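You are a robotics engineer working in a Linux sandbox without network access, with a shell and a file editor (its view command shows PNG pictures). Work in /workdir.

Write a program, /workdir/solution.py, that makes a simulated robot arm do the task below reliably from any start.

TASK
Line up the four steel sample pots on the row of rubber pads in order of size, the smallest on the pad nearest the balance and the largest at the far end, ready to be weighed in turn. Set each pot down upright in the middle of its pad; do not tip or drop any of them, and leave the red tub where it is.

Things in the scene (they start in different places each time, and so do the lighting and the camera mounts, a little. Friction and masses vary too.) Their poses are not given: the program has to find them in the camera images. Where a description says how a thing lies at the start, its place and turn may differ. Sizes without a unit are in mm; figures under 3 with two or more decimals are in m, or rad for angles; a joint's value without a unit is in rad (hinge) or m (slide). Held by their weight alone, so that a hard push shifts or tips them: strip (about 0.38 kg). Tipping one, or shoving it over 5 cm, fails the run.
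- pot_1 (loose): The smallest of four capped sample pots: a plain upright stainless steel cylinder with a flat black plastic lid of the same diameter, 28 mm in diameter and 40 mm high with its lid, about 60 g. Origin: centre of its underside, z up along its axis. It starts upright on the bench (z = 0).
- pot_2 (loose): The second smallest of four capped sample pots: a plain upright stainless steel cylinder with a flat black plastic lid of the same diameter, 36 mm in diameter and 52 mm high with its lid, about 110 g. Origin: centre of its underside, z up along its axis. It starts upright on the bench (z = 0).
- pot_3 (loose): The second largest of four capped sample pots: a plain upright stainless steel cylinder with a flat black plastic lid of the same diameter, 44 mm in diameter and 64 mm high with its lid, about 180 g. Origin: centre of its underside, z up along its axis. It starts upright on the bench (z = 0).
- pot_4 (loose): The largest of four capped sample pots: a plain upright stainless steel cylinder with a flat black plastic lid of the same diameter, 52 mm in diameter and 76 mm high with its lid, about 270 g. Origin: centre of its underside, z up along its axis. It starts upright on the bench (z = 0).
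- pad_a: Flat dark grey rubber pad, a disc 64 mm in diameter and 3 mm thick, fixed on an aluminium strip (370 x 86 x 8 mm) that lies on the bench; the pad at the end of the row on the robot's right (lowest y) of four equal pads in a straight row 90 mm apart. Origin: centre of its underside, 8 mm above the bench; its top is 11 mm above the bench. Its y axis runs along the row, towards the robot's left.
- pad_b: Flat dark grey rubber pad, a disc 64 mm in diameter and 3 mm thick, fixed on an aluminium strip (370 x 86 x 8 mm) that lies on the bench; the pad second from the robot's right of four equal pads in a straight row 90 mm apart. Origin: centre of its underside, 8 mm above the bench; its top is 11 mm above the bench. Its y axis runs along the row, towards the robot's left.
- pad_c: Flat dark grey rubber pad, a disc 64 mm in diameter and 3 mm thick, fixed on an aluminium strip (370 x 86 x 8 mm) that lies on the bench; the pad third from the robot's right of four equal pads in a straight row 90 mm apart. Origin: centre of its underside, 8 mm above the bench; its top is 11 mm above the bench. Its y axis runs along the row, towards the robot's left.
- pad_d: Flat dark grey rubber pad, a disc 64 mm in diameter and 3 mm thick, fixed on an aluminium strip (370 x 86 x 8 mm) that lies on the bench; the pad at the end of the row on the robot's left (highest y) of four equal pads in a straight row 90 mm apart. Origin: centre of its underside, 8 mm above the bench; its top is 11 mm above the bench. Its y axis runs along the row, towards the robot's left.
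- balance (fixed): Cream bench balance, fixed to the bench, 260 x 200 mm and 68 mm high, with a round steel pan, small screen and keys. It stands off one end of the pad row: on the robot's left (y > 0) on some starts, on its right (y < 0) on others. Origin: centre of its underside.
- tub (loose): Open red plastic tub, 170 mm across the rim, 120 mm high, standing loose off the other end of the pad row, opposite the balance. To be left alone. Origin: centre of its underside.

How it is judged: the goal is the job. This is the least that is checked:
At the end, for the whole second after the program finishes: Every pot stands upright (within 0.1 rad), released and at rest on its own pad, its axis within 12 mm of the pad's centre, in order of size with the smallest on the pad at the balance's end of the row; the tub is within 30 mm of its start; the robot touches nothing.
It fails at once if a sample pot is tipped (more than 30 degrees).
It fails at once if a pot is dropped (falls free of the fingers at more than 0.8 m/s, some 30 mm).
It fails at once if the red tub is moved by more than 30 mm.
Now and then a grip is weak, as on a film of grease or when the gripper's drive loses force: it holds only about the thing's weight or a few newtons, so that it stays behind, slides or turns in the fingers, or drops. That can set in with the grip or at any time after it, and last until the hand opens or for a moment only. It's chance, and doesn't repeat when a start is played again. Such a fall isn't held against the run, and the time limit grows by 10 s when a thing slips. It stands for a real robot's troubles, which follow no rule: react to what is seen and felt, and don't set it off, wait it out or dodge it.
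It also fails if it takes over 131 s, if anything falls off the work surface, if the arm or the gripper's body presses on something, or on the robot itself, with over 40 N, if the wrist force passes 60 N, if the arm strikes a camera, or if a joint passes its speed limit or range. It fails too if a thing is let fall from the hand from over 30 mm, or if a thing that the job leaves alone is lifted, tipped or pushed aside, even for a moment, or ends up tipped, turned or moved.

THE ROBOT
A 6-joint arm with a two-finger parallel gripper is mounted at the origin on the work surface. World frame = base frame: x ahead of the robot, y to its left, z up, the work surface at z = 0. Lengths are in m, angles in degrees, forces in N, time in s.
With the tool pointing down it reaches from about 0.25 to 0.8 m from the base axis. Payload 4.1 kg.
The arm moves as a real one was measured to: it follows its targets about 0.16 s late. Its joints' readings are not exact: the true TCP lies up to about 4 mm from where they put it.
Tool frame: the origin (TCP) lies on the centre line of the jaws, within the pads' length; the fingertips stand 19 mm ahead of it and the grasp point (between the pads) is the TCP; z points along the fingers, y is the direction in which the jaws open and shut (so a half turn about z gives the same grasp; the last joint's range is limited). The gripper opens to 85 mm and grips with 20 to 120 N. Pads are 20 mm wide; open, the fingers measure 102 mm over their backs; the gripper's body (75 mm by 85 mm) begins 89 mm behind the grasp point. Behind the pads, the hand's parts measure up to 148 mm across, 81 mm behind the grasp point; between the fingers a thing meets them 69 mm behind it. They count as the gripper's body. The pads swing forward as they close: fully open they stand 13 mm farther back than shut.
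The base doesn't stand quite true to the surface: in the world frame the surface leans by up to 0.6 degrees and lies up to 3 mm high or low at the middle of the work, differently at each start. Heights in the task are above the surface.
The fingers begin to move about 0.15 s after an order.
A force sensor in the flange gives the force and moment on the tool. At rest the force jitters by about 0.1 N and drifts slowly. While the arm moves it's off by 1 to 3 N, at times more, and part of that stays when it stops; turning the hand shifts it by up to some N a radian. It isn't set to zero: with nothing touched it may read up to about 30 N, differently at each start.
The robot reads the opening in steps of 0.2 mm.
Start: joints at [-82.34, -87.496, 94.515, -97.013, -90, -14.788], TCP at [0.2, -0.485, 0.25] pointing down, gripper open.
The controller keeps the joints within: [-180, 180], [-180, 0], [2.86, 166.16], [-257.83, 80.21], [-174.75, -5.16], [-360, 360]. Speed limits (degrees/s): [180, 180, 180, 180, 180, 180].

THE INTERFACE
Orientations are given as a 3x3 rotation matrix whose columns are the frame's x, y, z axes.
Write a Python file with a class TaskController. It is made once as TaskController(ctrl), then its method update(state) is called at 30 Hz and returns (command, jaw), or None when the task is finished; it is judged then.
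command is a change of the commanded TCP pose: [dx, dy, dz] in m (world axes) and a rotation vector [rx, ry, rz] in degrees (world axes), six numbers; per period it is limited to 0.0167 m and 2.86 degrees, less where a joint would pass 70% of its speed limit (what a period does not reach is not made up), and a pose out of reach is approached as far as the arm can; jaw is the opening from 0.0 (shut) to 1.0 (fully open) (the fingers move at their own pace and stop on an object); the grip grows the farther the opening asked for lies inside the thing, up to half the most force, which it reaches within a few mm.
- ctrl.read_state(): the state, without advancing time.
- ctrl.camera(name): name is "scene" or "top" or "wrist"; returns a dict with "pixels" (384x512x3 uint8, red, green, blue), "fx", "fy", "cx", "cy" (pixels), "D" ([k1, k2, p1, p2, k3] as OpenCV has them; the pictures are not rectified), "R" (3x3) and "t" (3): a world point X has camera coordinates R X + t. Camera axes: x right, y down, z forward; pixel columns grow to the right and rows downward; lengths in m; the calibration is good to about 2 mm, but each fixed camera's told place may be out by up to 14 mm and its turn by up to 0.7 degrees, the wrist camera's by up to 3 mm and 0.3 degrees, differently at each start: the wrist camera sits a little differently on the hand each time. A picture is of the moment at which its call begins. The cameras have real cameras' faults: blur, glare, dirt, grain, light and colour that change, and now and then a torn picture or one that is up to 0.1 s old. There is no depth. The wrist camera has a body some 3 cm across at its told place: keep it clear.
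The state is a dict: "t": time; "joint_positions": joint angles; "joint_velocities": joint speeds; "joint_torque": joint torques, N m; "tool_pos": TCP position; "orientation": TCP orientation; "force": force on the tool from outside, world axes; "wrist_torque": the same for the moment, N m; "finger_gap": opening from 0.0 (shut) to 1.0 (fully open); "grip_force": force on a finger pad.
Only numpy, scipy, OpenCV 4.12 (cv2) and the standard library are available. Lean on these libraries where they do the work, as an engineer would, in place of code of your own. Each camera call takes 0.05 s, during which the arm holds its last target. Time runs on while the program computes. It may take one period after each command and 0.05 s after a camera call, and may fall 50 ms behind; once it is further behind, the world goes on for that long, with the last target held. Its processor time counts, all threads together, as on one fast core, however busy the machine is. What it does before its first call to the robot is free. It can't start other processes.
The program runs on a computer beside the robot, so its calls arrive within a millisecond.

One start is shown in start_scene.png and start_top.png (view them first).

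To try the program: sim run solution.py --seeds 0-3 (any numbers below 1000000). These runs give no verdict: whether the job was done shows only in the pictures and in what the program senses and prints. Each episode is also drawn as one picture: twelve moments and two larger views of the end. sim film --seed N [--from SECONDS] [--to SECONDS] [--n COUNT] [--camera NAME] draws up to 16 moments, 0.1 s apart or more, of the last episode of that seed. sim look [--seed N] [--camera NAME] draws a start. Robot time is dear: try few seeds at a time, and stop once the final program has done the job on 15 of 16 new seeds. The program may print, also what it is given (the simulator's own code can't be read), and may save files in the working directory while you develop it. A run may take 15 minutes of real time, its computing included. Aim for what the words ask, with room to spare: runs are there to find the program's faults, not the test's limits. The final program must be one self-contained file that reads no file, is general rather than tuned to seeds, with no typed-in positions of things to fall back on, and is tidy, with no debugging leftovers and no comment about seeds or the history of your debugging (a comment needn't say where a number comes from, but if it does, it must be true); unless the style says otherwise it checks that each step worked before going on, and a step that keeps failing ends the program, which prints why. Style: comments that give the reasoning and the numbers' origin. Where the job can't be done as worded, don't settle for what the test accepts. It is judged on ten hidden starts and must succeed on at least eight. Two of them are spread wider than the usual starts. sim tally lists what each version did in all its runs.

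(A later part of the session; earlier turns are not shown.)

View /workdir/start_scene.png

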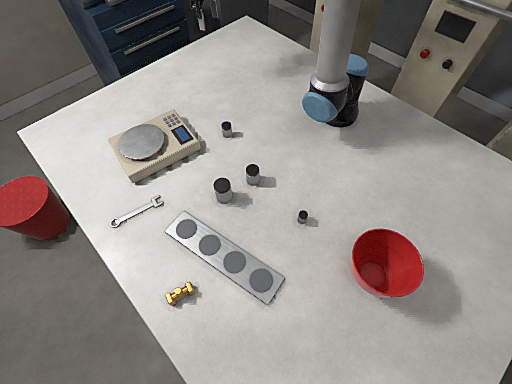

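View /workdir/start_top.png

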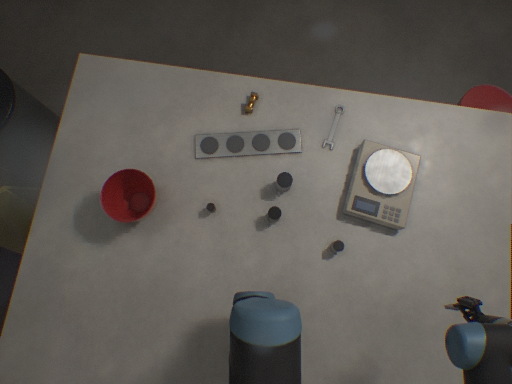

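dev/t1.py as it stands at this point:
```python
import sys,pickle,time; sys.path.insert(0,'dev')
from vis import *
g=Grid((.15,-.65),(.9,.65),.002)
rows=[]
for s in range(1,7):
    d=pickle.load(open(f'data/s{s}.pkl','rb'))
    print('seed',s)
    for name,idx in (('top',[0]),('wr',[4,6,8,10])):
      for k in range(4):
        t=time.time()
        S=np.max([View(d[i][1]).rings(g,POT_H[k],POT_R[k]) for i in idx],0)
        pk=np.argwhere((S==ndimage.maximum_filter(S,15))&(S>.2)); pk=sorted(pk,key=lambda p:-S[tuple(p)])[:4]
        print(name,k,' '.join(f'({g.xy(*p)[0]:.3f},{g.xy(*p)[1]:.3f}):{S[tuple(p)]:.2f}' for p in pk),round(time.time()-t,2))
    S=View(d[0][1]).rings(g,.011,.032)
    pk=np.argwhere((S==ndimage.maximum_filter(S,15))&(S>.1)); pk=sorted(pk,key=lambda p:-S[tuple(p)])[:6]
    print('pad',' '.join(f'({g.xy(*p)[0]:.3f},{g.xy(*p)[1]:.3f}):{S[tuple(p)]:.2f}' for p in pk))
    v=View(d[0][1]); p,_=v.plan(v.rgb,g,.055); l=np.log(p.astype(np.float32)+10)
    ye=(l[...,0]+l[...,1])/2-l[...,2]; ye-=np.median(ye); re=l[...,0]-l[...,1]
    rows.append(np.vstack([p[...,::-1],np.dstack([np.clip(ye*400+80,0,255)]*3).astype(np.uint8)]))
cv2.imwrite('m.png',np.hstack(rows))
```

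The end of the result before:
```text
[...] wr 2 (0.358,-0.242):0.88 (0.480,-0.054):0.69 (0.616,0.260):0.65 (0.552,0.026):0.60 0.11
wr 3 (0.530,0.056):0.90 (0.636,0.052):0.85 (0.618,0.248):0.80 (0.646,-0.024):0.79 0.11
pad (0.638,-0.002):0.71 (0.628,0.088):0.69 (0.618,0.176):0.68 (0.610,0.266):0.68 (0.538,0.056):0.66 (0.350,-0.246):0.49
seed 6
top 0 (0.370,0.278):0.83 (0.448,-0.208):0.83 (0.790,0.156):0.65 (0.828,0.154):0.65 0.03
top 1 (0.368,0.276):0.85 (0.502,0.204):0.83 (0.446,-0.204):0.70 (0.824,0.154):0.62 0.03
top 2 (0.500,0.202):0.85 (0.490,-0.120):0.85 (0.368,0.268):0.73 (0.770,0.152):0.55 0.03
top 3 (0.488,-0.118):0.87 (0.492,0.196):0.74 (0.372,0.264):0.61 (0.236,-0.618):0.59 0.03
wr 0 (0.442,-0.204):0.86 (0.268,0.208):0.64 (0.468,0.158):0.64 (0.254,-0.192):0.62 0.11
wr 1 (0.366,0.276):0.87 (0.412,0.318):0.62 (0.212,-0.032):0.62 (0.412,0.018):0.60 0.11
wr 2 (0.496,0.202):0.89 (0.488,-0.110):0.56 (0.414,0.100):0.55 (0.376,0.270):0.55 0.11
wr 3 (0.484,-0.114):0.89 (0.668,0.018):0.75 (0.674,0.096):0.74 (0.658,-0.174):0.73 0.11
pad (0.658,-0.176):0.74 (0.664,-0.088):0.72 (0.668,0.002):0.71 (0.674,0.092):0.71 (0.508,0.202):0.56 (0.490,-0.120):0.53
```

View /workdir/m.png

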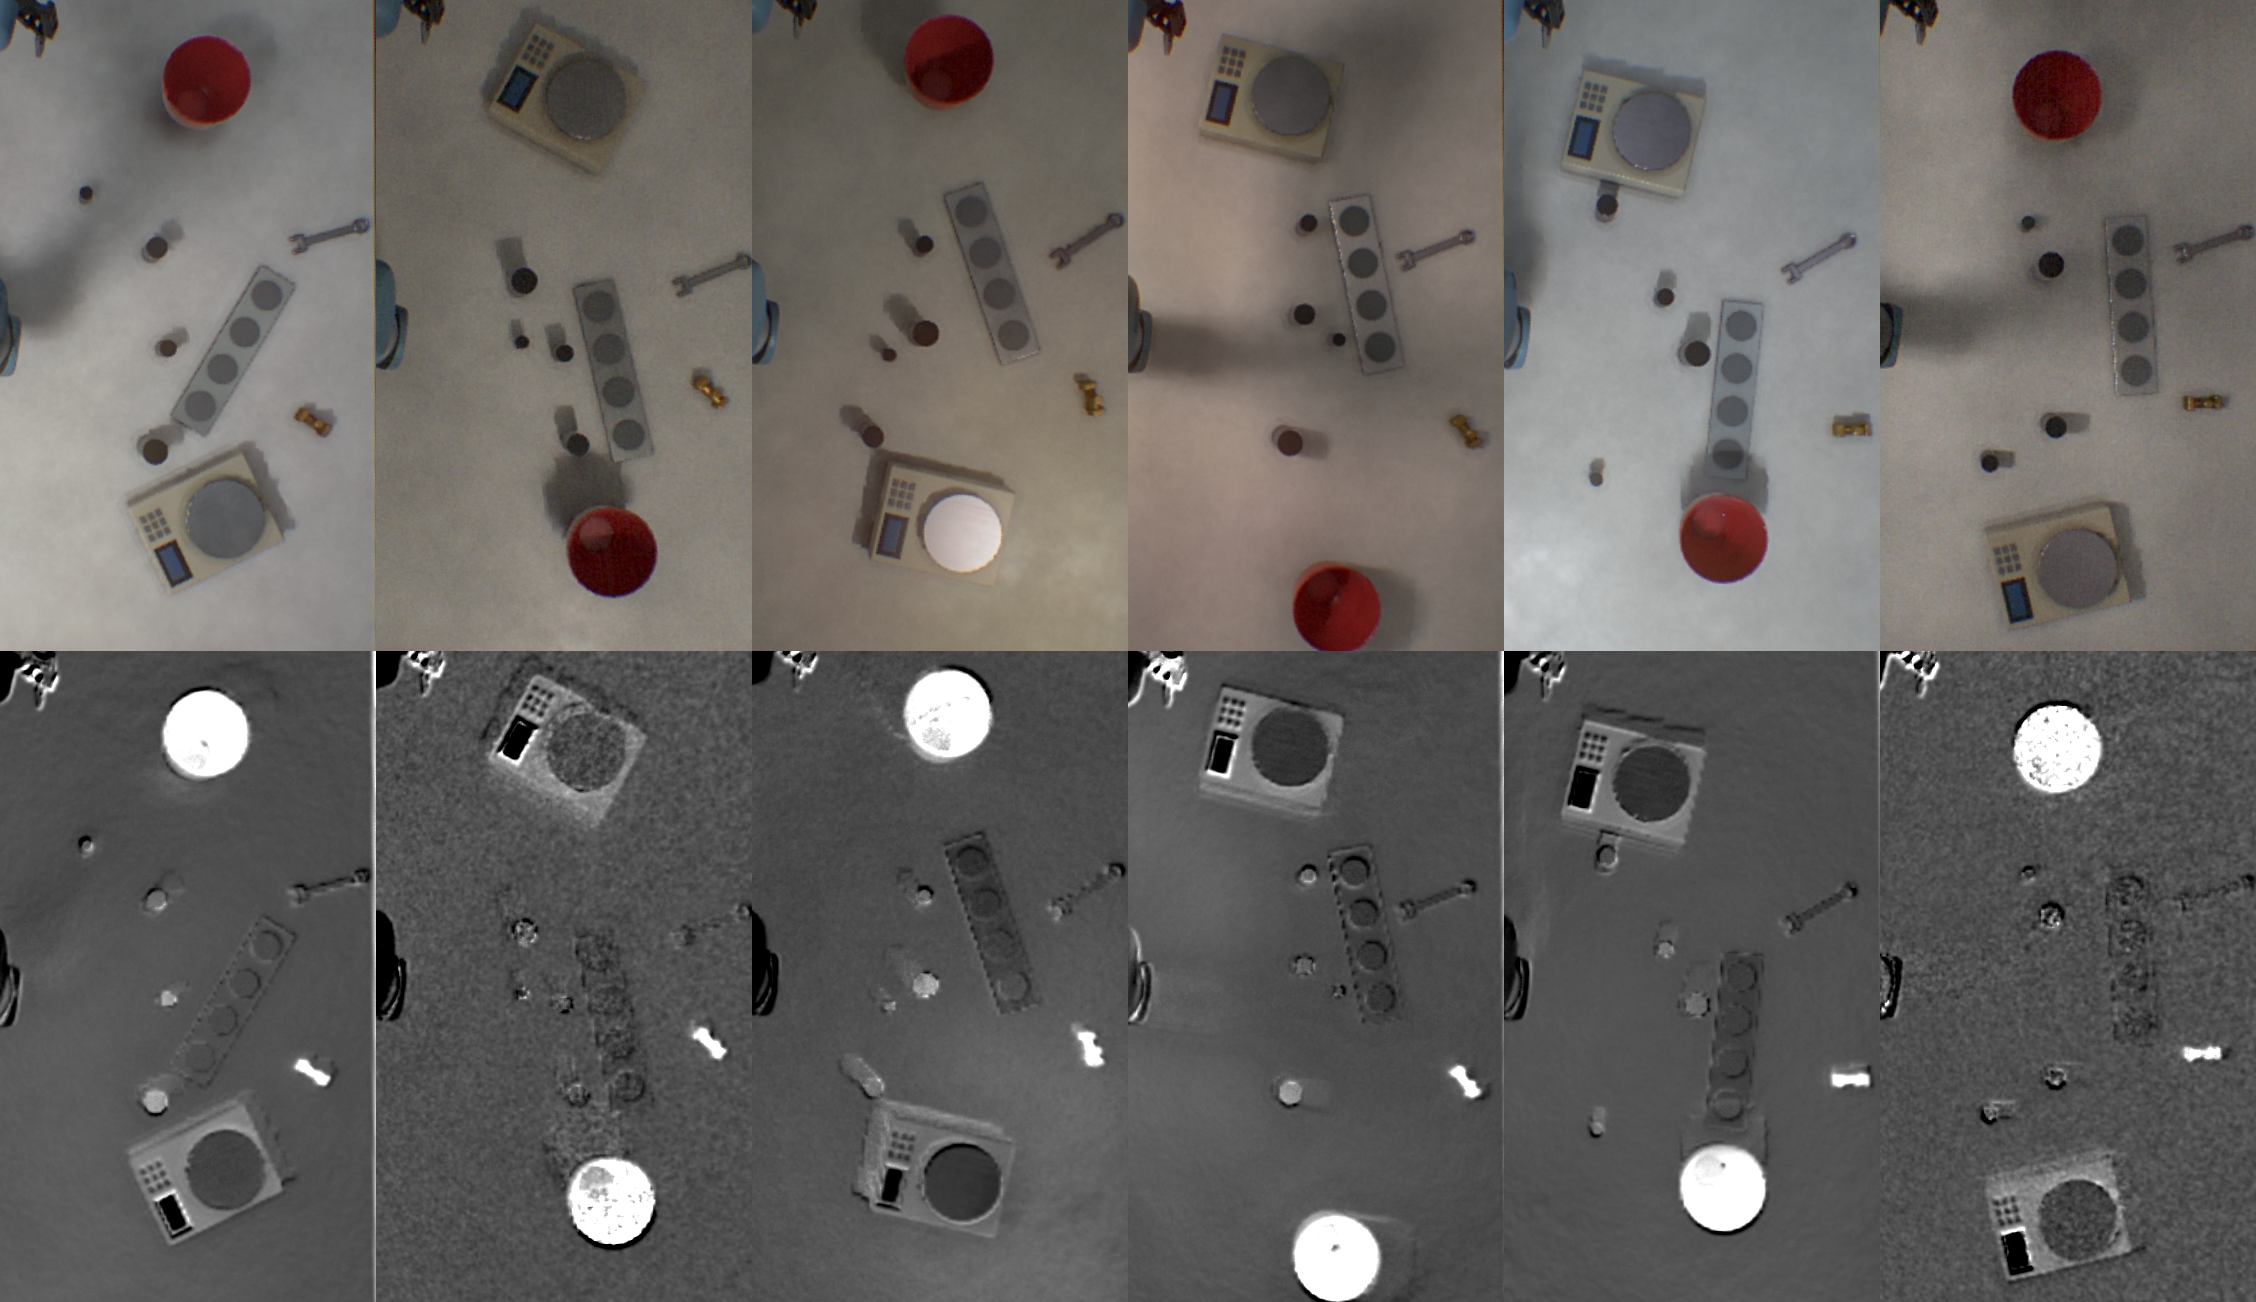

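```bash
cd /workdir; cat > solution.py <<'E'
"""Line up four sample pots on the pad row, the smallest nearest the balance.

The top camera gives the rough layout; it may be 14 mm + 0.7 deg x 1.2 m = 3 cm
out, so everything the fingers go for is measured again with the wrist camera.
Lids and pads are both dark level discs of known size and height, so one circle
finder serves for both. Each pot is gripped from above, carried low round the
other things with its lid watched for slip, set down by touch and then looked
at; one that slipped or stands off-centre is picked up again.

The job is written as a generator that yields one command per control period.
Units are m, s, N and rad. Sizes of things and of the hand are the task's.
"""
from collections import namedtuple

import cv2
import numpy as np
from scipy import ndimage
from scipy.optimize import least_squares
from scipy.spatial.transform import Rotation

POT_RADIUS = np.array([0.014, 0.018, 0.022, 0.026])
POT_HEIGHT = np.array([0.040, 0.052, 0.064, 0.076])
PAD_RADIUS, PAD_TOP, PAD_PITCH = 0.032, 0.011, 0.090
PAD_OFFSETS = PAD_PITCH * (np.arange(4) - 1.5)
STRIP_HALF = np.array([0.185, 0.043])
BALANCE_HALF, BALANCE_HEIGHT = np.array([0.130, 0.100]), 0.068
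TUB_RADIUS, TUB_HEIGHT = 0.085, 0.120

PERIOD = 1 / 30
JAW_SPAN = 0.085
FINGERTIP = 0.019       # fingertips ahead of the TCP
# Peak speeds, under the per-period limits of 0.5 m/s and 86 deg/s.
FAST, TURN_RATE = 0.40, np.radians(80)
# A pot let go at speed v tips only if v^2 / 2g exceeds the rise of its centre
# over its rim: 4.4 mm for the smallest, so 0.29 m/s. Carry at about half that.
CARRY_SPEED = 0.16
CREEP_SPEED = 0.012     # 2 mm of overrun at the arm's 0.16 s lag

SURVEY_Z = 0.30         # TCP height at which the whole strip is in the picture
HOVER_Z = 0.16          # fingertips 20 mm above the tub, the tallest thing
# The TCP grips this far below the lid: above the centre of mass, so the pot
# hangs upright, and with the fingertips 11 mm off the bench at the smallest
# pot (height 3 + lean 3 + arm 4 mm may be out).
GRIP_DEPTH = 0.010
# A pot lifted 40 mm clears the 11 mm pads even when it has slid to the very
# fingertips (29 mm), and if it then falls it has little way to go.
CARRY_LIFT = 0.040
JAW_MARGIN = 0.010      # gap either side of a pot, against some 3 mm of aim
SQUEEZE = 0.008         # the grip is at its full force within a few mm
ROOM = 0.020            # clearance beyond which more is not sought
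TOUCH_FORCE = 5.0       # above the sensor's 1 to 3 N error in motion
BUMP_FORCE = 15.0       # unplanned contact; well under the 40 N allowed
CENTRED = 0.005         # a pot farther than this from its pad's centre is redone
TRIES = 5

Circle = namedtuple("Circle", "centre radius support")


class Failure(Exception):
    """A step cannot be done; the message says why."""


def unit(angle):
    return np.stack([np.cos(angle), np.sin(angle)], axis=-1)


def turned(xy, angle):
    """Points (..., 2) turned about z."""
    c, s = np.cos(angle), np.sin(angle)
    return np.stack([c * xy[..., 0] - s * xy[..., 1], s * xy[..., 0] + c * xy[..., 1]], axis=-1)


def box_distance(xy, half):
    """Signed distance from points to a rectangle centred on the origin."""
    d = np.abs(xy) - half
    return np.linalg.norm(np.maximum(d, 0), axis=-1) + np.minimum(d.max(axis=-1), 0)


def tool_down(yaw):
    """Tool pointing straight down, its x axis (the camera's side) at this bearing."""
    return Rotation.from_euler("xz", [np.pi, yaw])


# ---------------------------------------------------------------- vision

class Grid:
    """A level raster; columns run along world x and rows along world y."""

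    def __init__(self, centre, half, step):
        self.step = step
        self.corner = np.asarray(centre) - half
        self.size = tuple(int(n) + 1 for n in np.round(2 * np.asarray(half) / step))

    def xy(self, row, col):
        return self.corner + self.step * np.stack([col, row], axis=-1)

    def peaks(self, score, floor):
        """Local maxima at least a lid's radius apart, the best first."""
        window = int(2 * POT_RADIUS[0] / self.step) | 1
        rows, cols = np.nonzero((score == ndimage.maximum_filter(score, window)) & (score > floor))
        order = np.argsort(-score[rows, cols])
        return self.xy(rows[order], cols[order])


class View:
    """A picture with its calibration. `shift` moves the camera in the world."""

    def __init__(self, shot, shift=(0.0, 0.0, 0.0)):
        self.rgb = shot["pixels"].astype(np.float32)
        self.grey = cv2.GaussianBlur(self.rgb.mean(axis=2), (0, 0), 0.7)
        self.K = np.array([[shot["fx"], 0, shot["cx"]], [0, shot["fy"], shot["cy"]], [0, 0, 1.0]])
        self.D = np.asarray(shot["D"], float)
        self.R = np.asarray(shot["R"], float)
        self.t = np.asarray(shot["t"], float) - self.R @ shift
        self.eye = -self.R.T @ self.t

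    def plan(self, image, grid, z):
        """The image as it falls on the plane at height z, and where that is in view."""
        to_camera = np.column_stack([self.R[:, :2] * grid.step, self.R @ [*grid.corner, z] + self.t])
        u, v = cv2.initUndistortRectifyMap(self.K, self.D, np.linalg.inv(to_camera), np.eye(3),
                                           grid.size, cv2.CV_32FC1)
        seen = (u > 1) & (v > 1) & (u < image.shape[1] - 2) & (v < image.shape[0] - 2)
        return cv2.remap(image, u, v, cv2.INTER_LINEAR, borderMode=cv2.BORDER_REPLICATE), seen

    def disc_score(self, grid, z, radius):
        """For each cell, 0 to 1: how much of a dark disc's outline is seen round it.

        Gradients are of log brightness and saturate at about 3 % a cell, so
        the score follows the outline's shape, not the light or the contrast.
        """
        flat, seen = self.plan(np.log(self.grey + 12), grid, z)
        gx, gy = (cv2.Sobel(flat, -1, *d, scale=1 / 8) for d in ((1, 0), (0, 1)))
        weight = seen / (np.hypot(gx, gy) + 0.03)
        n = int(radius / grid.step) + 3
        y, x = np.mgrid[-n:n + 1, -n:n + 1]
        r = np.hypot(x, y) + 1e-9
        ring = np.exp(-0.5 * ((r - radius / grid.step) / 0.6) ** 2)
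        ring /= ring.sum()
        return sum(cv2.filter2D(g * weight, -1, ring * a / r, borderType=cv2.BORDER_CONSTANT)
                   for g, a in ((gx, x), (gy, y)))

    def fit_disc(self, guess, z, radius, reach=0.004):
        """Fit a circle to the dark-to-light edge within `reach` of the one guessed.

        Its support is the share of the outline found within about a pixel of the fit.
        """
        pixel = (self.eye[2] - z) / self.K[0, 0]
        grid = Grid(guess, (radius + reach,) * 2, pixel / 2)
        flat, seen = self.plan(self.grey, grid, z)
        rays = unit(np.linspace(0, 2 * np.pi, 72, endpoint=False))
        radii = np.arange(radius - reach, radius + reach, pixel / 4)
        cells = ((guess + rays[:, None] * radii[:, None] - grid.corner) / grid.step).astype(np.float32)
        profiles = cv2.remap(flat, cells, None, cv2.INTER_LINEAR, borderMode=cv2.BORDER_REPLICATE)
        whole = cv2.remap(seen.astype(np.uint8), cells, None, cv2.INTER_NEAREST,
                          borderMode=cv2.BORDER_REPLICATE).all(axis=1)
        slope = ndimage.gaussian_filter1d(profiles, 2, order=1, mode="nearest") * 4
        edge = slope.argmax(axis=1)
        # An edge rises by at least 1.5 grey levels a pixel, which grain seldom does.
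        found = whole & (slope.max(axis=1) > 1.5)
        if found.sum() < 12:
            return Circle(guess, radius, 0.0)
        points = (guess + rays * radii[edge, None])[found]
        fit = least_squares(lambda c: (np.linalg.norm(points - c[:2], axis=1) - c[2]) / pixel,
                            [*guess, radius], loss="cauchy", f_scale=0.5, x_scale=pixel, ftol=1e-3)
        return Circle(fit.x[:2], fit.x[2], np.sum(np.abs(fit.fun) < 1) / len(rays))

    def find_disc(self, grid, z, radius, reject=lambda circle: False):
        """The best disc of this size on the grid, or None."""
        for guess in grid.peaks(self.disc_score(grid, z, radius), 0.4)[:6]:
            circle = self.fit_disc(guess, z, radius)
            # Neighbouring pots differ in apparent size by 20 % or more.
            if circle.support > 0.6 and abs(circle.radius / radius - 1) < 0.07 and not reject(circle):
                return circle
        return None

    def moved_to(self, circle, z, new_z):
        """The circle at height new_z that looks the same as this one at z."""
        scale = (self.eye[2] - new_z) / (self.eye[2] - z)
        return Circle(self.eye[:2] + scale * (circle.centre - self.eye[:2]),
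                      scale * circle.radius, circle.support)


def best_placing(grid, angles, score_at):
    """Centre, angle and score of the best match; score_at(angle) gives a map of the grid."""
    matches = []
    for angle in angles:
        _, score, _, (col, row) = cv2.minMaxLoc(score_at(angle))
        matches.append((grid.xy(row, col), angle, score))
    return max(matches, key=lambda match: match[2])


def find_row(view, grid):
    """Centre and bearing (towards the robot's left) of the pad row, or None."""
    discs = view.disc_score(grid, PAD_TOP, PAD_RADIUS)

    def four_in_line(angle):
        return sum(cv2.warpAffine(discs, np.column_stack([np.eye(2), -d * unit(angle) / grid.step]), grid.size)
                   for d in PAD_OFFSETS) / 4

    centre, angle, score = best_placing(grid, np.radians(np.arange(20, 161)), four_in_line)
    return (centre, angle) if score > 0.35 else None


def find_tub_and_balance(view, grid):
    """The tub's centre and the balance's centre and bearing by their colours, or None."""
    def log_colours(z):
        return np.log(view.plan(view.rgb, grid, z)[0] + 10).transpose(2, 0, 1)

    # The tub's red is at least 1.5 times its green; a disc-shaped patch of it
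    # on a ground that is not red tells it from other red things in the room.
    red, green, _ = log_colours(TUB_HEIGHT)
    is_red = (red - green > 0.4).astype(np.float32)
    n = int(0.2 / grid.step)
    cells = grid.step * np.stack(np.meshgrid(*[np.arange(-n, n + 1)] * 2), axis=-1)

    def contrast(image, distance):
        inside, border = distance < 0, (distance > 0) & (distance < 0.02)
        return cv2.filter2D(image, -1, inside / inside.sum() - border / border.sum())

    tub, _, tub_score = best_placing(
        grid, [0], lambda _: contrast(is_red, np.linalg.norm(cells, axis=-1) - TUB_RADIUS))

    # Cream is short of blue compared with the grey bench.
    red, green, blue = log_colours(0.05)
    yellow = cv2.GaussianBlur(green - blue, (0, 0), 1)
    cream = np.clip((yellow - np.median(yellow)) / 0.15, 0, 1) * (red - green < 0.3)
    balance, bearing, balance_score = best_placing(
        grid, np.radians(np.arange(0, 180, 4)),
        lambda angle: contrast(cream, box_distance(turned(cells, -angle), BALANCE_HALF)))
    return (tub, balance, bearing) if tub_score > 0.5 and balance_score > 0.15 else None


# ---------------------------------------------------------------- clearance

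def hand_clearance(xy, yaw, z, gap, posts):
    """Least sideways distance from the hand at poses xy (..., 2), yaw (...) to the posts.

    Posts are rows of (x, y, radius, height). The hand is a stack of boxes,
    each counting against the posts that reach to within 8 mm of its underside.
    """
    stack = [(-FINGERTIP, (0.011, gap / 2 + 0.009)),    # pads
             (0.010, (0.020, gap / 2 + 0.030)),         # links just behind them
             (0.035, (0.020, 0.074)),                   # knuckles
             (0.069, (0.043, 0.074))]                   # body
    local = turned(posts[:, :2] - xy[..., None, :], -np.asarray(yaw)[..., None])
    room = np.full(local.shape[:-2], 1.0)
    for underside, half in stack:
        tall = posts[:, 3] + 0.008 > z + underside
        distance = box_distance(local[..., tall, :], half) - posts[tall, 2]
        room = np.minimum(room, distance.min(axis=-1, initial=1.0))
    return room


def best_yaw(xy, z, gap, posts, preferred):
    """The yaw nearest the preferred one among the roomiest, and its clearance."""
    yaws = np.radians(np.arange(-100, 101, 5))      # keeps the camera away from the arm
    room = np.minimum(hand_clearance(np.tile(xy, (len(yaws), 1)), yaws, z, gap, posts), ROOM)
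    best = np.argmin(np.where(room > room.max() - 0.001, np.abs(yaws - preferred), np.inf))
    return yaws[best], room[best]


# ---------------------------------------------------------------- the job

class TaskController:
    def __init__(self, ctrl):
        self.ctrl = ctrl
        self.state = ctrl.read_state()
        self.pos = np.array(self.state["tool_pos"])                  # commanded pose
        self.rotation = Rotation.from_matrix(self.state["orientation"])
        self.yaw = self.rotation.as_euler("xyz")[2]
        self.gap = JAW_SPAN
        self.camera_error = np.zeros(2)     # of the wrist camera's aim, in the hand's level frame
        self.row = None                     # centre and bearing of the strip
        self.pads = None                    # pads[k] is where pot k belongs
        self.fixtures = None                # balance and tub as posts
        self.pots = {}                      # pot number -> where it stands
        self.job = self.run()

    def update(self, state):
        self.state = state
        try:
            return next(self.job, None)
        except Failure as failure:
            print(f"Stopped at {state['t']:.1f} s: {failure}")
            return None

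    def run(self):
        yield from self.survey()
        waiting = set(range(4))
        while waiting:
            # Whichever has most room goes first, and so makes room for the rest;
            # among equals the tallest, which is most in the way.
            k = max(waiting, key=lambda k: (round(self.grip_yaw(k, self.pots[k], 0)[1], 3), k))
            yield from self.deliver(k)
            waiting.remove(k)
        print(f"All four pots stand on their pads at {self.state['t']:.1f} s.")

    # ------------------------------------------------------------ motion

    def step(self, pos, yaw):
        """One period towards a pose, inside the command limits so that none of it is lost."""
        shift = pos - self.pos
        turn = (tool_down(yaw) * self.rotation.inv()).as_rotvec(degrees=True)
        share = 1 / max(1, np.linalg.norm(shift) / 0.0165, np.linalg.norm(turn) / 2.8)
        self.pos = self.pos + share * shift
        self.rotation = Rotation.from_rotvec(share * turn, degrees=True) * self.rotation
        self.yaw = yaw
        yield [*(share * shift), *(share * turn)], self.gap / JAW_SPAN

    def wait(self, seconds):
        for _ in range(round(seconds / PERIOD)):
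            yield from self.step(self.pos, self.yaw)

    def follow(self, path, yaw, speed, stop=None):
        """Run along a path of points, turning to yaw. False if stop() cut it short."""
        path = np.vstack([self.pos, path])
        along = np.r_[0, np.cumsum(np.linalg.norm(np.diff(path, axis=0), axis=1))]
        start_yaw = self.yaw
        # Constant speed with 0.25 s ramps at both ends.
        cruise = max(along[-1] / speed, abs(yaw - start_yaw) / TURN_RATE)
        pace = np.convolve(np.ones(int(cruise / PERIOD) + 1), np.hanning(10)[1:-1])
        for done in np.cumsum(pace) / pace.sum():
            if stop and stop():
                return False
            pos = np.array([np.interp(done * along[-1], along, axis) for axis in path.T])
            yield from self.step(pos, start_yaw + done * (yaw - start_yaw))
        return True

    def settle(self):
        """Wait for the lagging arm to arrive, making up any motion the controller cut."""
        goal = self.pos
        for _ in range(3):
            for _ in range(30):
                yield from self.wait(PERIOD)
                if np.abs(self.state["joint_velocities"]).max() < 0.5:
                    break
            if np.linalg.norm(self.state["tool_pos"] - goal) < 0.001:
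                return
            yield from self.wait(0.3)
            self.pos = np.array(self.state["tool_pos"])
            self.rotation = Rotation.from_matrix(self.state["orientation"])
            yield from self.follow([goal], self.yaw, FAST / 2)
        raise Failure(f"the arm does not reach {np.round(goal, 3)}")

    def move(self, xy, z, yaw, speed=FAST):
        yield from self.follow([[*xy, z]], yaw, speed)
        yield from self.settle()

    def halt(self):
        """Take back the motion that the arm has not made yet."""
        yield from self.step(np.array(self.state["tool_pos"]), self.yaw)

    def push_sensor(self):
        """A function giving the upward force gained since now; the sensor has no true zero."""
        zero = self.state["force"][2]
        return lambda: self.state["force"][2] - zero

    def set_gap(self, gap):
        """Move the fingers (0.15 s to start, then 150 mm/s as measured) and let them stop."""
        travel = abs(gap - self.state["finger_gap"] * JAW_SPAN)
        self.gap = gap
        yield from self.wait(0.3 + travel / 0.15)

    # ------------------------------------------------------------ looking

    def wrist_view(self):
        """A fresh picture from the arm at rest; pictures may be 0.1 s old."""
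        yield from self.wait(0.1)
        return View(self.ctrl.camera("wrist"), [*-turned(self.camera_error, self.yaw), 0])

    def look(self, measure):
        """Apply measure to up to three pictures (one may be torn) until it gives a result."""
        for _ in range(3):
            result = measure((yield from self.wrist_view()))
            if result is not None:
                return result
        return None

    def top_layout(self):
        """Rough row, tub, balance and likely pot places from the top camera."""
        grid = Grid((0.50, 0.0), (0.36, 0.72), 0.003)       # the bench ahead of the robot
        for _ in range(3):
            shots = [self.ctrl.camera("top") for _ in range(3)]
            # The median of three pictures drops a torn one and thins the grain.
            view = View({**shots[0], "pixels": np.median([s["pixels"] for s in shots], axis=0)})
            row, others = find_row(view, grid), find_tub_and_balance(view, grid)
            if row and others:
                lids = np.max([view.disc_score(grid, h, r) for h, r in zip(POT_HEIGHT, POT_RADIUS)], axis=0)
                return row, others, grid.peaks(lids, 0.4)
            yield from self.wait(0.3)
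        raise Failure("the top camera does not show the pad row, the tub and the balance")

    def survey(self):
        (rough_centre, bearing), (tub, balance, balance_bearing), leads = yield from self.top_layout()

        # Face the row, the camera (72 mm ahead of the TCP) just beyond its middle.
        yaw = bearing - np.pi / 2
        yield from self.move(rough_centre - 0.05 * unit(yaw), SURVEY_Z, yaw)

        def pads_in(view, guesses):
            found = [view.find_disc(Grid(g, (0.075, 0.075), 0.002), PAD_TOP, PAD_RADIUS) for g in guesses]
            return [c and c.centre for c in found]

        def row_in(view):
            found = pads_in(view, rough_centre + np.outer(PAD_OFFSETS, unit(bearing)))
            seen = [i for i in range(4) if found[i] is not None]
            if len(seen) < 3:
                return None
            along, centre = np.polyfit(PAD_OFFSETS[seen], [found[i] for i in seen], 1)
            return (centre, np.arctan2(along[1], along[0])) if abs(np.linalg.norm(along) - 1) < 0.04 else None

        self.row = yield from self.look(row_in)
        if self.row is None:
            raise Failure("the wrist camera does not find the pad row")
        centre, bearing = self.row

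        # The row, seen by both cameras, gives the top camera's error.
        tub, balance, leads = (xy + centre - rough_centre for xy in (tub, balance, leads))
        balance_end, tub_end = (np.sign(xy[1] - centre[1]) for xy in (balance, tub))
        if balance_end == tub_end:
            raise Failure("the balance and the tub seem to be at the same end of the row")
        self.pads = centre - balance_end * np.outer(PAD_OFFSETS, unit(bearing))
        # The balance is filled with posts of 25 mm radius; 5 mm more covers the top camera's blur.
        inner = np.stack(np.meshgrid(*[np.linspace(-h, h, n) for h, n in zip(BALANCE_HALF - 0.02, (9, 7))]), -1)
        self.fixtures = np.array([[*tub, TUB_RADIUS + 0.005, TUB_HEIGHT]] + [
            [*xy, 0.025, BALANCE_HEIGHT] for xy in balance + turned(inner.reshape(-1, 2), balance_bearing)])

        leads = [xy for xy in leads if 0.25 < np.linalg.norm(xy) < 0.78 and self.support(xy) == 0
                 and np.all(np.linalg.norm(self.fixtures[:, :2] - xy, axis=1) > self.fixtures[:, 2])]
        yield from self.find_pots(leads)

        # Seen from opposite yaws the camera's error changes sign and the pads
        # stay put: the mean is their place and half the difference the error.
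        def middle_in(view):
            found = pads_in(view, self.pads[1:3])
            return None if any(xy is None for xy in found) else np.mean(found, axis=0)

        sights = []
        for yaw in sorted((bearing, bearing - np.pi), key=lambda yaw: abs(yaw - self.yaw)):
            yield from self.move(centre, HOVER_Z, yaw)
            sights.append((yield from self.look(middle_in)))
            if sights[-1] is None:
                raise Failure("the middle pads are not seen from close by")
        self.camera_error = turned((sights[1] - sights[0]) / 2, -self.yaw)
        self.row = np.mean(sights, axis=0), bearing
        self.pads += self.row[0] - centre

    def find_pots(self, leads):
        """Look from here, then over the likeliest leads, until each pot is known by its size."""
        for _ in range(8):
            view = yield from self.wrist_view()
            for k in set(range(4)) - set(self.pots):
                lid = self.lid_in(view, k, Grid(self.pos[:2], (0.3, 0.3), 0.002), 0.0)
                if lid is not None and lid.support > 0.75:
                    self.pots[k] = lid.centre
            if len(self.pots) == 4:
                return
            leads = [xy for xy in leads if all(np.linalg.norm(xy - p) > 0.04 for p in self.pots.values())]
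            if not leads:
                break
            yield from self.move(leads.pop(0) - [0.02, 0], SURVEY_Z, 0.0)
        raise Failure(f"pots {[k + 1 for k in range(4) if k not in self.pots]} are not found")

    def support(self, xy):
        """Height of what a pot stands on there (the strip is within 3 mm of the pads)."""
        return PAD_TOP if self.strip_distance(xy) < 0 else 0.0

    def strip_distance(self, xy):
        return box_distance(turned(xy - self.row[0], -self.row[1]), STRIP_HALF)

    def lid_in(self, view, k, grid, base):
        """The lid of pot k, standing at height base, or None."""
        z = base + POT_HEIGHT[k]

        def is_pad(circle):     # from some heights a pad looks as big as the largest lid
            low = view.moved_to(circle, z, PAD_TOP)
            return (np.linalg.norm(self.pads - low.centre, axis=1).min() < 0.01
                    and abs(low.radius - PAD_RADIUS) < 0.0015)

        return view.find_disc(grid, z, POT_RADIUS[k], is_pad)

    def locate(self, k):
        """Measure pot k from the hover height, near where it was last known to be."""
        def measure(view):
            base = self.support(self.pots[k])
            lid = self.lid_in(view, k, Grid(self.pots[k], (0.12, 0.12), 0.0015), base)
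            return lid and view.moved_to(lid, base + POT_HEIGHT[k],
                                         self.support(lid.centre) + POT_HEIGHT[k]).centre

        # Glare on the lid or dirt on the lens goes with a change of viewpoint.
        home = self.pos[:2]
        for offset in ((0, 0), (-0.06, 0), (-0.03, 0.05), (-0.03, -0.05)):
            if any(offset):
                yield from self.move(home + turned(np.array(offset), self.yaw), HOVER_Z, self.yaw)
            found = yield from self.look(measure)
            if found is not None:
                self.pots[k] = found
                return
        raise Failure(f"pot {k + 1} is not seen standing near {np.round(self.pots[k], 3)}")

    # ------------------------------------------------------------ planning

    def posts(self, without):
        return np.vstack([self.fixtures] + [[*xy, POT_RADIUS[k], self.support(xy) + POT_HEIGHT[k]]
                                            for k, xy in self.pots.items() if k != without])

    def grip_z(self, k, xy):
        return self.support(xy) + POT_HEIGHT[k] - GRIP_DEPTH

    def grip_yaw(self, k, xy, preferred):
        return best_yaw(xy, self.grip_z(k, xy), 2 * (POT_RADIUS[k] + JAW_MARGIN), self.posts(k), preferred)

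    def carry_path(self, k, yaw):
        """Points from above the pot to above its pad: low round things if possible, else over them."""
        start, goal, posts = self.pos[:2], self.pads[k], self.posts(k)
        z = POT_HEIGHT[k] - GRIP_DEPTH + CARRY_LIFT

        # Candidates are cubic Bezier curves that leave and arrive at various bearings.
        arms = np.vstack([[0, 0]] + [r * unit(np.radians(np.arange(0, 360, 30))) for r in (0.12, 0.25)])
        s = np.linspace(0, 1, 30)[:, None]
        curves = ((1 - s) ** 3 * start + 3 * s * (1 - s) ** 2 * (start + arms[:, None, None])
                  + 3 * s ** 2 * (1 - s) * (goal + arms[None, :, None]) + s ** 3 * goal).reshape(-1, len(s), 2)
        steps = np.linalg.norm(np.diff(curves, axis=1, prepend=curves[:, :1]), axis=2)
        length = steps.sum(axis=1)
        # A pot that fell astride the strip's edge would tilt: keep that stretch short.
        astride = (steps * (np.abs(self.strip_distance(curves)) < POT_RADIUS[k])).sum(axis=1)
        reach = np.linalg.norm(curves, axis=2)

        best, best_cost = None, np.inf
        base_cost = length + 2 * astride
        for i in np.argsort(base_cost):
            if base_cost[i] > best_cost:
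                break
            yaws = self.yaw + (yaw - self.yaw) * np.cumsum(steps[i]) / max(length[i], 1e-6)
            pot_room = np.linalg.norm(curves[i][:, None] - posts[:, :2], axis=2) - posts[:, 2] - POT_RADIUS[k]
            room = np.minimum(pot_room.min(axis=1), hand_clearance(curves[i], yaws, z, 2 * POT_RADIUS[k], posts))
            # Each mm short of 30 mm of room counts as 20 mm of detour.
            cost = base_cost[i] + 20 * max(0, 0.030 - room.min())
            if room.min() > 0.012 and 0.27 < reach[i].min() and reach[i].max() < 0.79 and cost < best_cost:
                best, best_cost = curves[i], cost
        if best is None:
            best, z = np.array([start, goal]), z - CARRY_LIFT + posts[:, 3].max() + 0.02
        return np.column_stack([best, np.full(len(best), z)])

    # ------------------------------------------------------------ handling

    def deliver(self, k):
        """Move pot k until it is seen to stand in the middle of its pad."""
        for _ in range(TRIES):
            place_yaw, _ = self.grip_yaw(k, self.pads[k], self.yaw)
            if (yield from self.grip(k, place_yaw)):
                yield from self.carry(k)
            yield from self.set_gap(2 * (POT_RADIUS[k] + JAW_MARGIN))
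            yield from self.rise()
            yield from self.locate(k)
            miss = np.linalg.norm(self.pots[k] - self.pads[k])
            print(f"{self.state['t']:5.1f} s: pot {k + 1} stands {1000 * miss:.1f} mm from its pad's centre.")
            if miss < CENTRED:
                return
        raise Failure(f"pot {k + 1} is not on its pad after {TRIES} tries")

    def rise(self):
        """Straight up to the hover height, then open wide to clear the camera's view."""
        yield from self.follow([[*self.pos[:2], HOVER_Z]], self.yaw, FAST / 2)
        self.gap = JAW_SPAN
        yield from self.settle()

    def grip(self, k, preferred_yaw):
        """Measure pot k from above, go down and close on it. True if it is in the jaws."""
        yaw, _ = self.grip_yaw(k, self.pots[k], preferred_yaw)
        yield from self.move(self.pots[k], HOVER_Z, yaw)
        yield from self.locate(k)
        xy, z = self.pots[k], self.grip_z(k, self.pots[k])
        yaw, room = self.grip_yaw(k, xy, yaw)
        if room < 0.002:
            raise Failure(f"there is no room for the fingers round pot {k + 1}")

        self.gap = 2 * (POT_RADIUS[k] + JAW_MARGIN)
        yield from self.move(xy, HOVER_Z, yaw)
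        push = self.push_sensor()
        yield from self.follow([[*xy, z + 0.045]], yaw, FAST / 2)       # fingertips 16 mm over the lid
        if not (yield from self.follow([[*xy, z]], yaw, 0.06, lambda: push() > BUMP_FORCE)):
            yield from self.halt()
            print(f"The fingers met something on the way down to pot {k + 1}.")
            return False
        yield from self.settle()
        yield from self.set_gap(2 * POT_RADIUS[k] - SQUEEZE)
        if not self.holding(k):
            print(f"The jaws closed to {self.state['finger_gap'] * JAW_SPAN * 1000:.1f} mm on pot {k + 1}.")
        return self.holding(k)

    def holding(self, k):
        """The opening fits pot k and no other (they differ by 8 mm)."""
        return abs(self.state["finger_gap"] * JAW_SPAN - 2 * POT_RADIUS[k]) < 0.0035

    def carry(self, k):
        """Take the gripped pot to its pad and set it down; if it slips, set it down sooner."""
        self.watch = watch = SlipWatch(self, k)
        yaw, _ = self.grip_yaw(k, self.pads[k], self.yaw)
        path = self.carry_path(k, yaw)
        arrived = ((yield from self.follow(path[:1], self.yaw, CARRY_SPEED, watch))
                   and (yield from self.follow(path, yaw, CARRY_SPEED, watch)))
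        self.pots[k] = self.pos[:2]
        if not arrived:
            print(f"{self.state['t']:5.1f} s: pot {k + 1} slips.")
        if self.holding(k):
            yield from self.set_down(k, watch)

    def set_down(self, k, watch):
        """Lower the pot until the force shows that it stands."""
        xy = self.pos[:2]
        expected = self.grip_z(k, xy)
        yield from self.move(xy, min(self.pos[2], expected + 0.010), self.yaw, 0.08)
        push = self.push_sensor()
        while self.pos[2] > expected - 0.010 and self.holding(k):
            yield from self.step(self.pos - [0, 0, CREEP_SPEED * PERIOD], self.yaw)
            if push() > TOUCH_FORCE:
                yield from self.halt()
                break


class SlipWatch:
    def __init__(self, task, k):
        self.task, self.k, self.n = task, k, 0

    def __call__(self):
        self.n += 1
        if self.n % 3 == 0:
            self.task.ctrl.camera("wrist")
        return not self.task.holding(self.k)
E
cat > dev/tail.py <<'E'

# ---- development logging ----
import pickle as _pk, sys as _sys
_Base=TaskController
class _Rec:
    def __init__(s,c): s.c=c; s.shots=[]; s.where=''
    def read_state(s): return s.c.read_state()
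    def camera(s,n):
        st=s.c.read_state(); r=s.c.camera(n)
        f=_sys._getframe(1); s.shots.append((n,r,st,f.f_code.co_name)); return r
class TaskController(_Base):
    def __init__(s,c):
        s.rec=_Rec(c); s.log=[]; super().__init__(s.rec)
    def update(s,st):
        g=s.job; names=[]
        while g is not None and hasattr(g,'gi_code'): names.append(g.gi_code.co_name); g=g.gi_yieldfrom
        s.log.append((st,s.pos.copy(),s.gap,names))
        try: r=super().update(st)
        except Exception:
            import traceback; print(traceback.format_exc()); r=None
        if r is None or st['t']>128 and len(s.log)%60==0:
            key=int(abs(s.rec.shots[0][1]['t'][0])*1e6)
            _pk.dump(dict(shots=s.rec.shots,log=s.log,pads=s.pads,row=s.row,pots=s.pots,fix=s.fixtures,err=s.camera_error),open(f'/workdir/data/r_{key}.pkl','wb'))
            print('key',key,'camerr',np.round(s.camera_error*1000,1))
        return r
E
cat > dev/run.sh <<'E'
cd /workdir; cat solution.py dev/tail.py > dev/logged.py; sim run dev/logged.py --seeds $1 | tee dev/last.txt
python3 - <<'P'
import re,os
s=None
for l in open('/workdir/dev/last.txt'):
    m=re.match(r'seed (\d+):',l)
    if m: s=m[1]
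    m=re.search(r'key (\d+)',l)
    if m and os.path.exists(f'/workdir/data/r_{m[1]}.pkl'): os.rename(f'/workdir/data/r_{m[1]}.pkl',f'/workdir/data/run{s}.pkl')
P
E
cat > dev/t2.py <<'E'
import sys,pickle,time; sys.path.insert(0,'.')
from solution import *
np.set_printoptions(precision=3,suppress=True)
grid = Grid((0.50, 0.0), (0.36, 0.72), 0.003)
for s in range(1,7):
    d=pickle.load(open(f'data/s{s}.pkl','rb')); v=View(d[0][1]); t=time.time()
    print(s,find_row(v,grid),find_tub_and_balance(v,grid),time.time()-t)
    for i in (4,6,8,10,12):
        v=View(d[i][1]); t=time.time()
        r=[v.find_disc(Grid(d[i][2]['tool_pos'][:2],(.3,.3),.002),POT_HEIGHT[k],POT_RADIUS[k]) for k in range(4)]
        print('   ',[c and f'{c.centre} {c.radius*1000:.1f} {c.support:.2f}' for c in r],round(time.time()-t,2))
E
python3 dev/t2.py
```

```text
1 (array([0.629, 0.051]), np.float64(2.111848394913139)) (array([ 0.545, -0.459]), array([0.554, 0.357]), np.float64(2.234021442552742)) 0.5889332294464111
    ['[ 0.326 -0.285] 13.5 0.83', '[0.491 0.03 ] 18.5 0.68', '[ 0.467 -0.17 ] 21.2 1.00', '[ 0.469 -0.176] 24.3 0.62'] 0.08
    [None, None, '[ 0.467 -0.171] 21.8 0.74', '[ 0.704 -0.093] 27.8 0.96'] 0.11
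    [None, '[0.492 0.029] 18.4 0.74', None, '[0.665 0.013] 27.6 1.00'] 0.1
    [None, '[0.492 0.03 ] 17.9 0.94', None, '[0.462 0.233] 25.4 1.00'] 0.1
    [None, '[0.493 0.03 ] 17.5 1.00', None, None] 0.1
2 (array([0.638, 0.093]), np.float64(1.3439035240356338)) (array([0.602, 0.432]), array([ 0.485, -0.462]), np.float64(1.9547687622336491)) 0.5377426147460938
    ['[ 0.424 -0.013] 14.3 0.62', None, None, '[ 0.425 -0.089] 25.6 0.83'] 0.1
    [None, None, None, '[0.618 0.015] 27.7 1.00'] 0.11
    ['[0.427 0.029] 14.8 0.72', '[0.508 0.052] 18.0 0.78', '[0.531 0.231] 21.6 0.75', '[0.652 0.207] 27.7 0.99'] 0.08
    ['[0.425 0.029] 13.9 0.99', '[0.507 0.052] 17.6 0.96', '[0.53  0.231] 21.3 0.99', None] 0.09
    ['[0.427 0.03 ] 13.5 0.83', '[0.508 0.052] 17.4 0.99', None, None] 0.09
3 (array([ 0.644, -0.108]), np.float64(1.239183768915974)) None 0.5265090465545654
    [None, '[ 0.487 -0.152] 17.4 1.00', None, None] 0.1
    ['[ 0.455 -0.139] 14.0 0.68', None, None, '[0.486 0.023] 27.3 0.61'] 0.09
    [None, None, None, '[0.487 0.024] 25.8 0.74'] 0.09
    ['[0.42  0.068] 13.6 1.00', None, '[0.385 0.228] 21.4 0.99', '[0.486 0.025] 25.5 0.86'] 0.08
    ['[0.422 0.067] 13.6 0.74', '[ 0.489 -0.149] 18.8 0.61', None, '[0.487 0.024] 25.2 1.00'] 0.09
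4 (array([ 0.641, -0.087]), np.float64(1.361356816555577)) (array([0.548, 0.537]), array([ 0.437, -0.45 ]), np.float64(0.2792526803190927)) 0.509573221206665
    [None, '[ 0.516 -0.211] 17.6 1.00', '[ 0.503 -0.027] 21.6 0.79', None] 0.1
    ['[0.579 0.023] 14.0 0.79', '[ 0.517 -0.213] 18.9 0.82', '[ 0.505 -0.029] 23.3 0.67', '[ 0.63  -0.217] 27.6 0.97'] 0.07
    ['[0.58  0.023] 14.1 0.96', None, '[ 0.506 -0.028] 23.5 0.64', '[0.675 0.051] 27.5 1.00'] 0.08
    [None, None, '[ 0.504 -0.027] 22.9 0.69', '[0.47  0.226] 25.2 1.00'] 0.09
    [None, None, '[ 0.505 -0.028] 21.3 1.00', None] 0.1
5 (array([0.623, 0.132]), np.float64(1.6755160819145565)) (array([0.569, 0.405]), array([ 0.41 , -0.387]), np.float64(0.2792526803190927)) 0.5121598243713379
    [None, '[ 0.473 -0.06 ] 17.9 0.78', '[ 0.357 -0.242] 21.2 0.90', None] 0.1
    [None, None, None, '[0.636 0.053] 27.5 0.97'] 0.11
    [None, '[ 0.476 -0.058] 19.2 0.69', None, '[0.532 0.056] 25.7 0.79'] 0.09
    ['[0.331 0.308] 14.3 0.81', '[ 0.473 -0.057] 18.9 0.74', '[0.525 0.071] 23.1 0.68', '[0.53  0.056] 25.3 0.96'] 0.08
    [None, '[ 0.474 -0.058] 17.2 1.00', None, '[0.532 0.055] 25.1 0.93'] 0.09
6 (array([ 0.665, -0.042]), np.float64(1.5009831567151235)) (array([ 0.491, -0.432]), array([0.491, 0.435]), np.float64(2.3736477827122884)) 0.5009095668792725
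    ['[ 0.442 -0.205] 13.5 0.99', None, None, '[ 0.483 -0.115] 25.6 1.00'] 0.09
    [None, None, None, '[ 0.657 -0.175] 27.7 1.00'] 0.1
    [None, None, None, '[0.668 0.018] 27.7 1.00'] 0.1
    [None, '[0.366 0.276] 18.0 0.82', '[0.497 0.201] 21.5 1.00', None] 0.09
    [None, None, None, '[ 0.485 -0.118] 25.9 0.82'] 0.1
```

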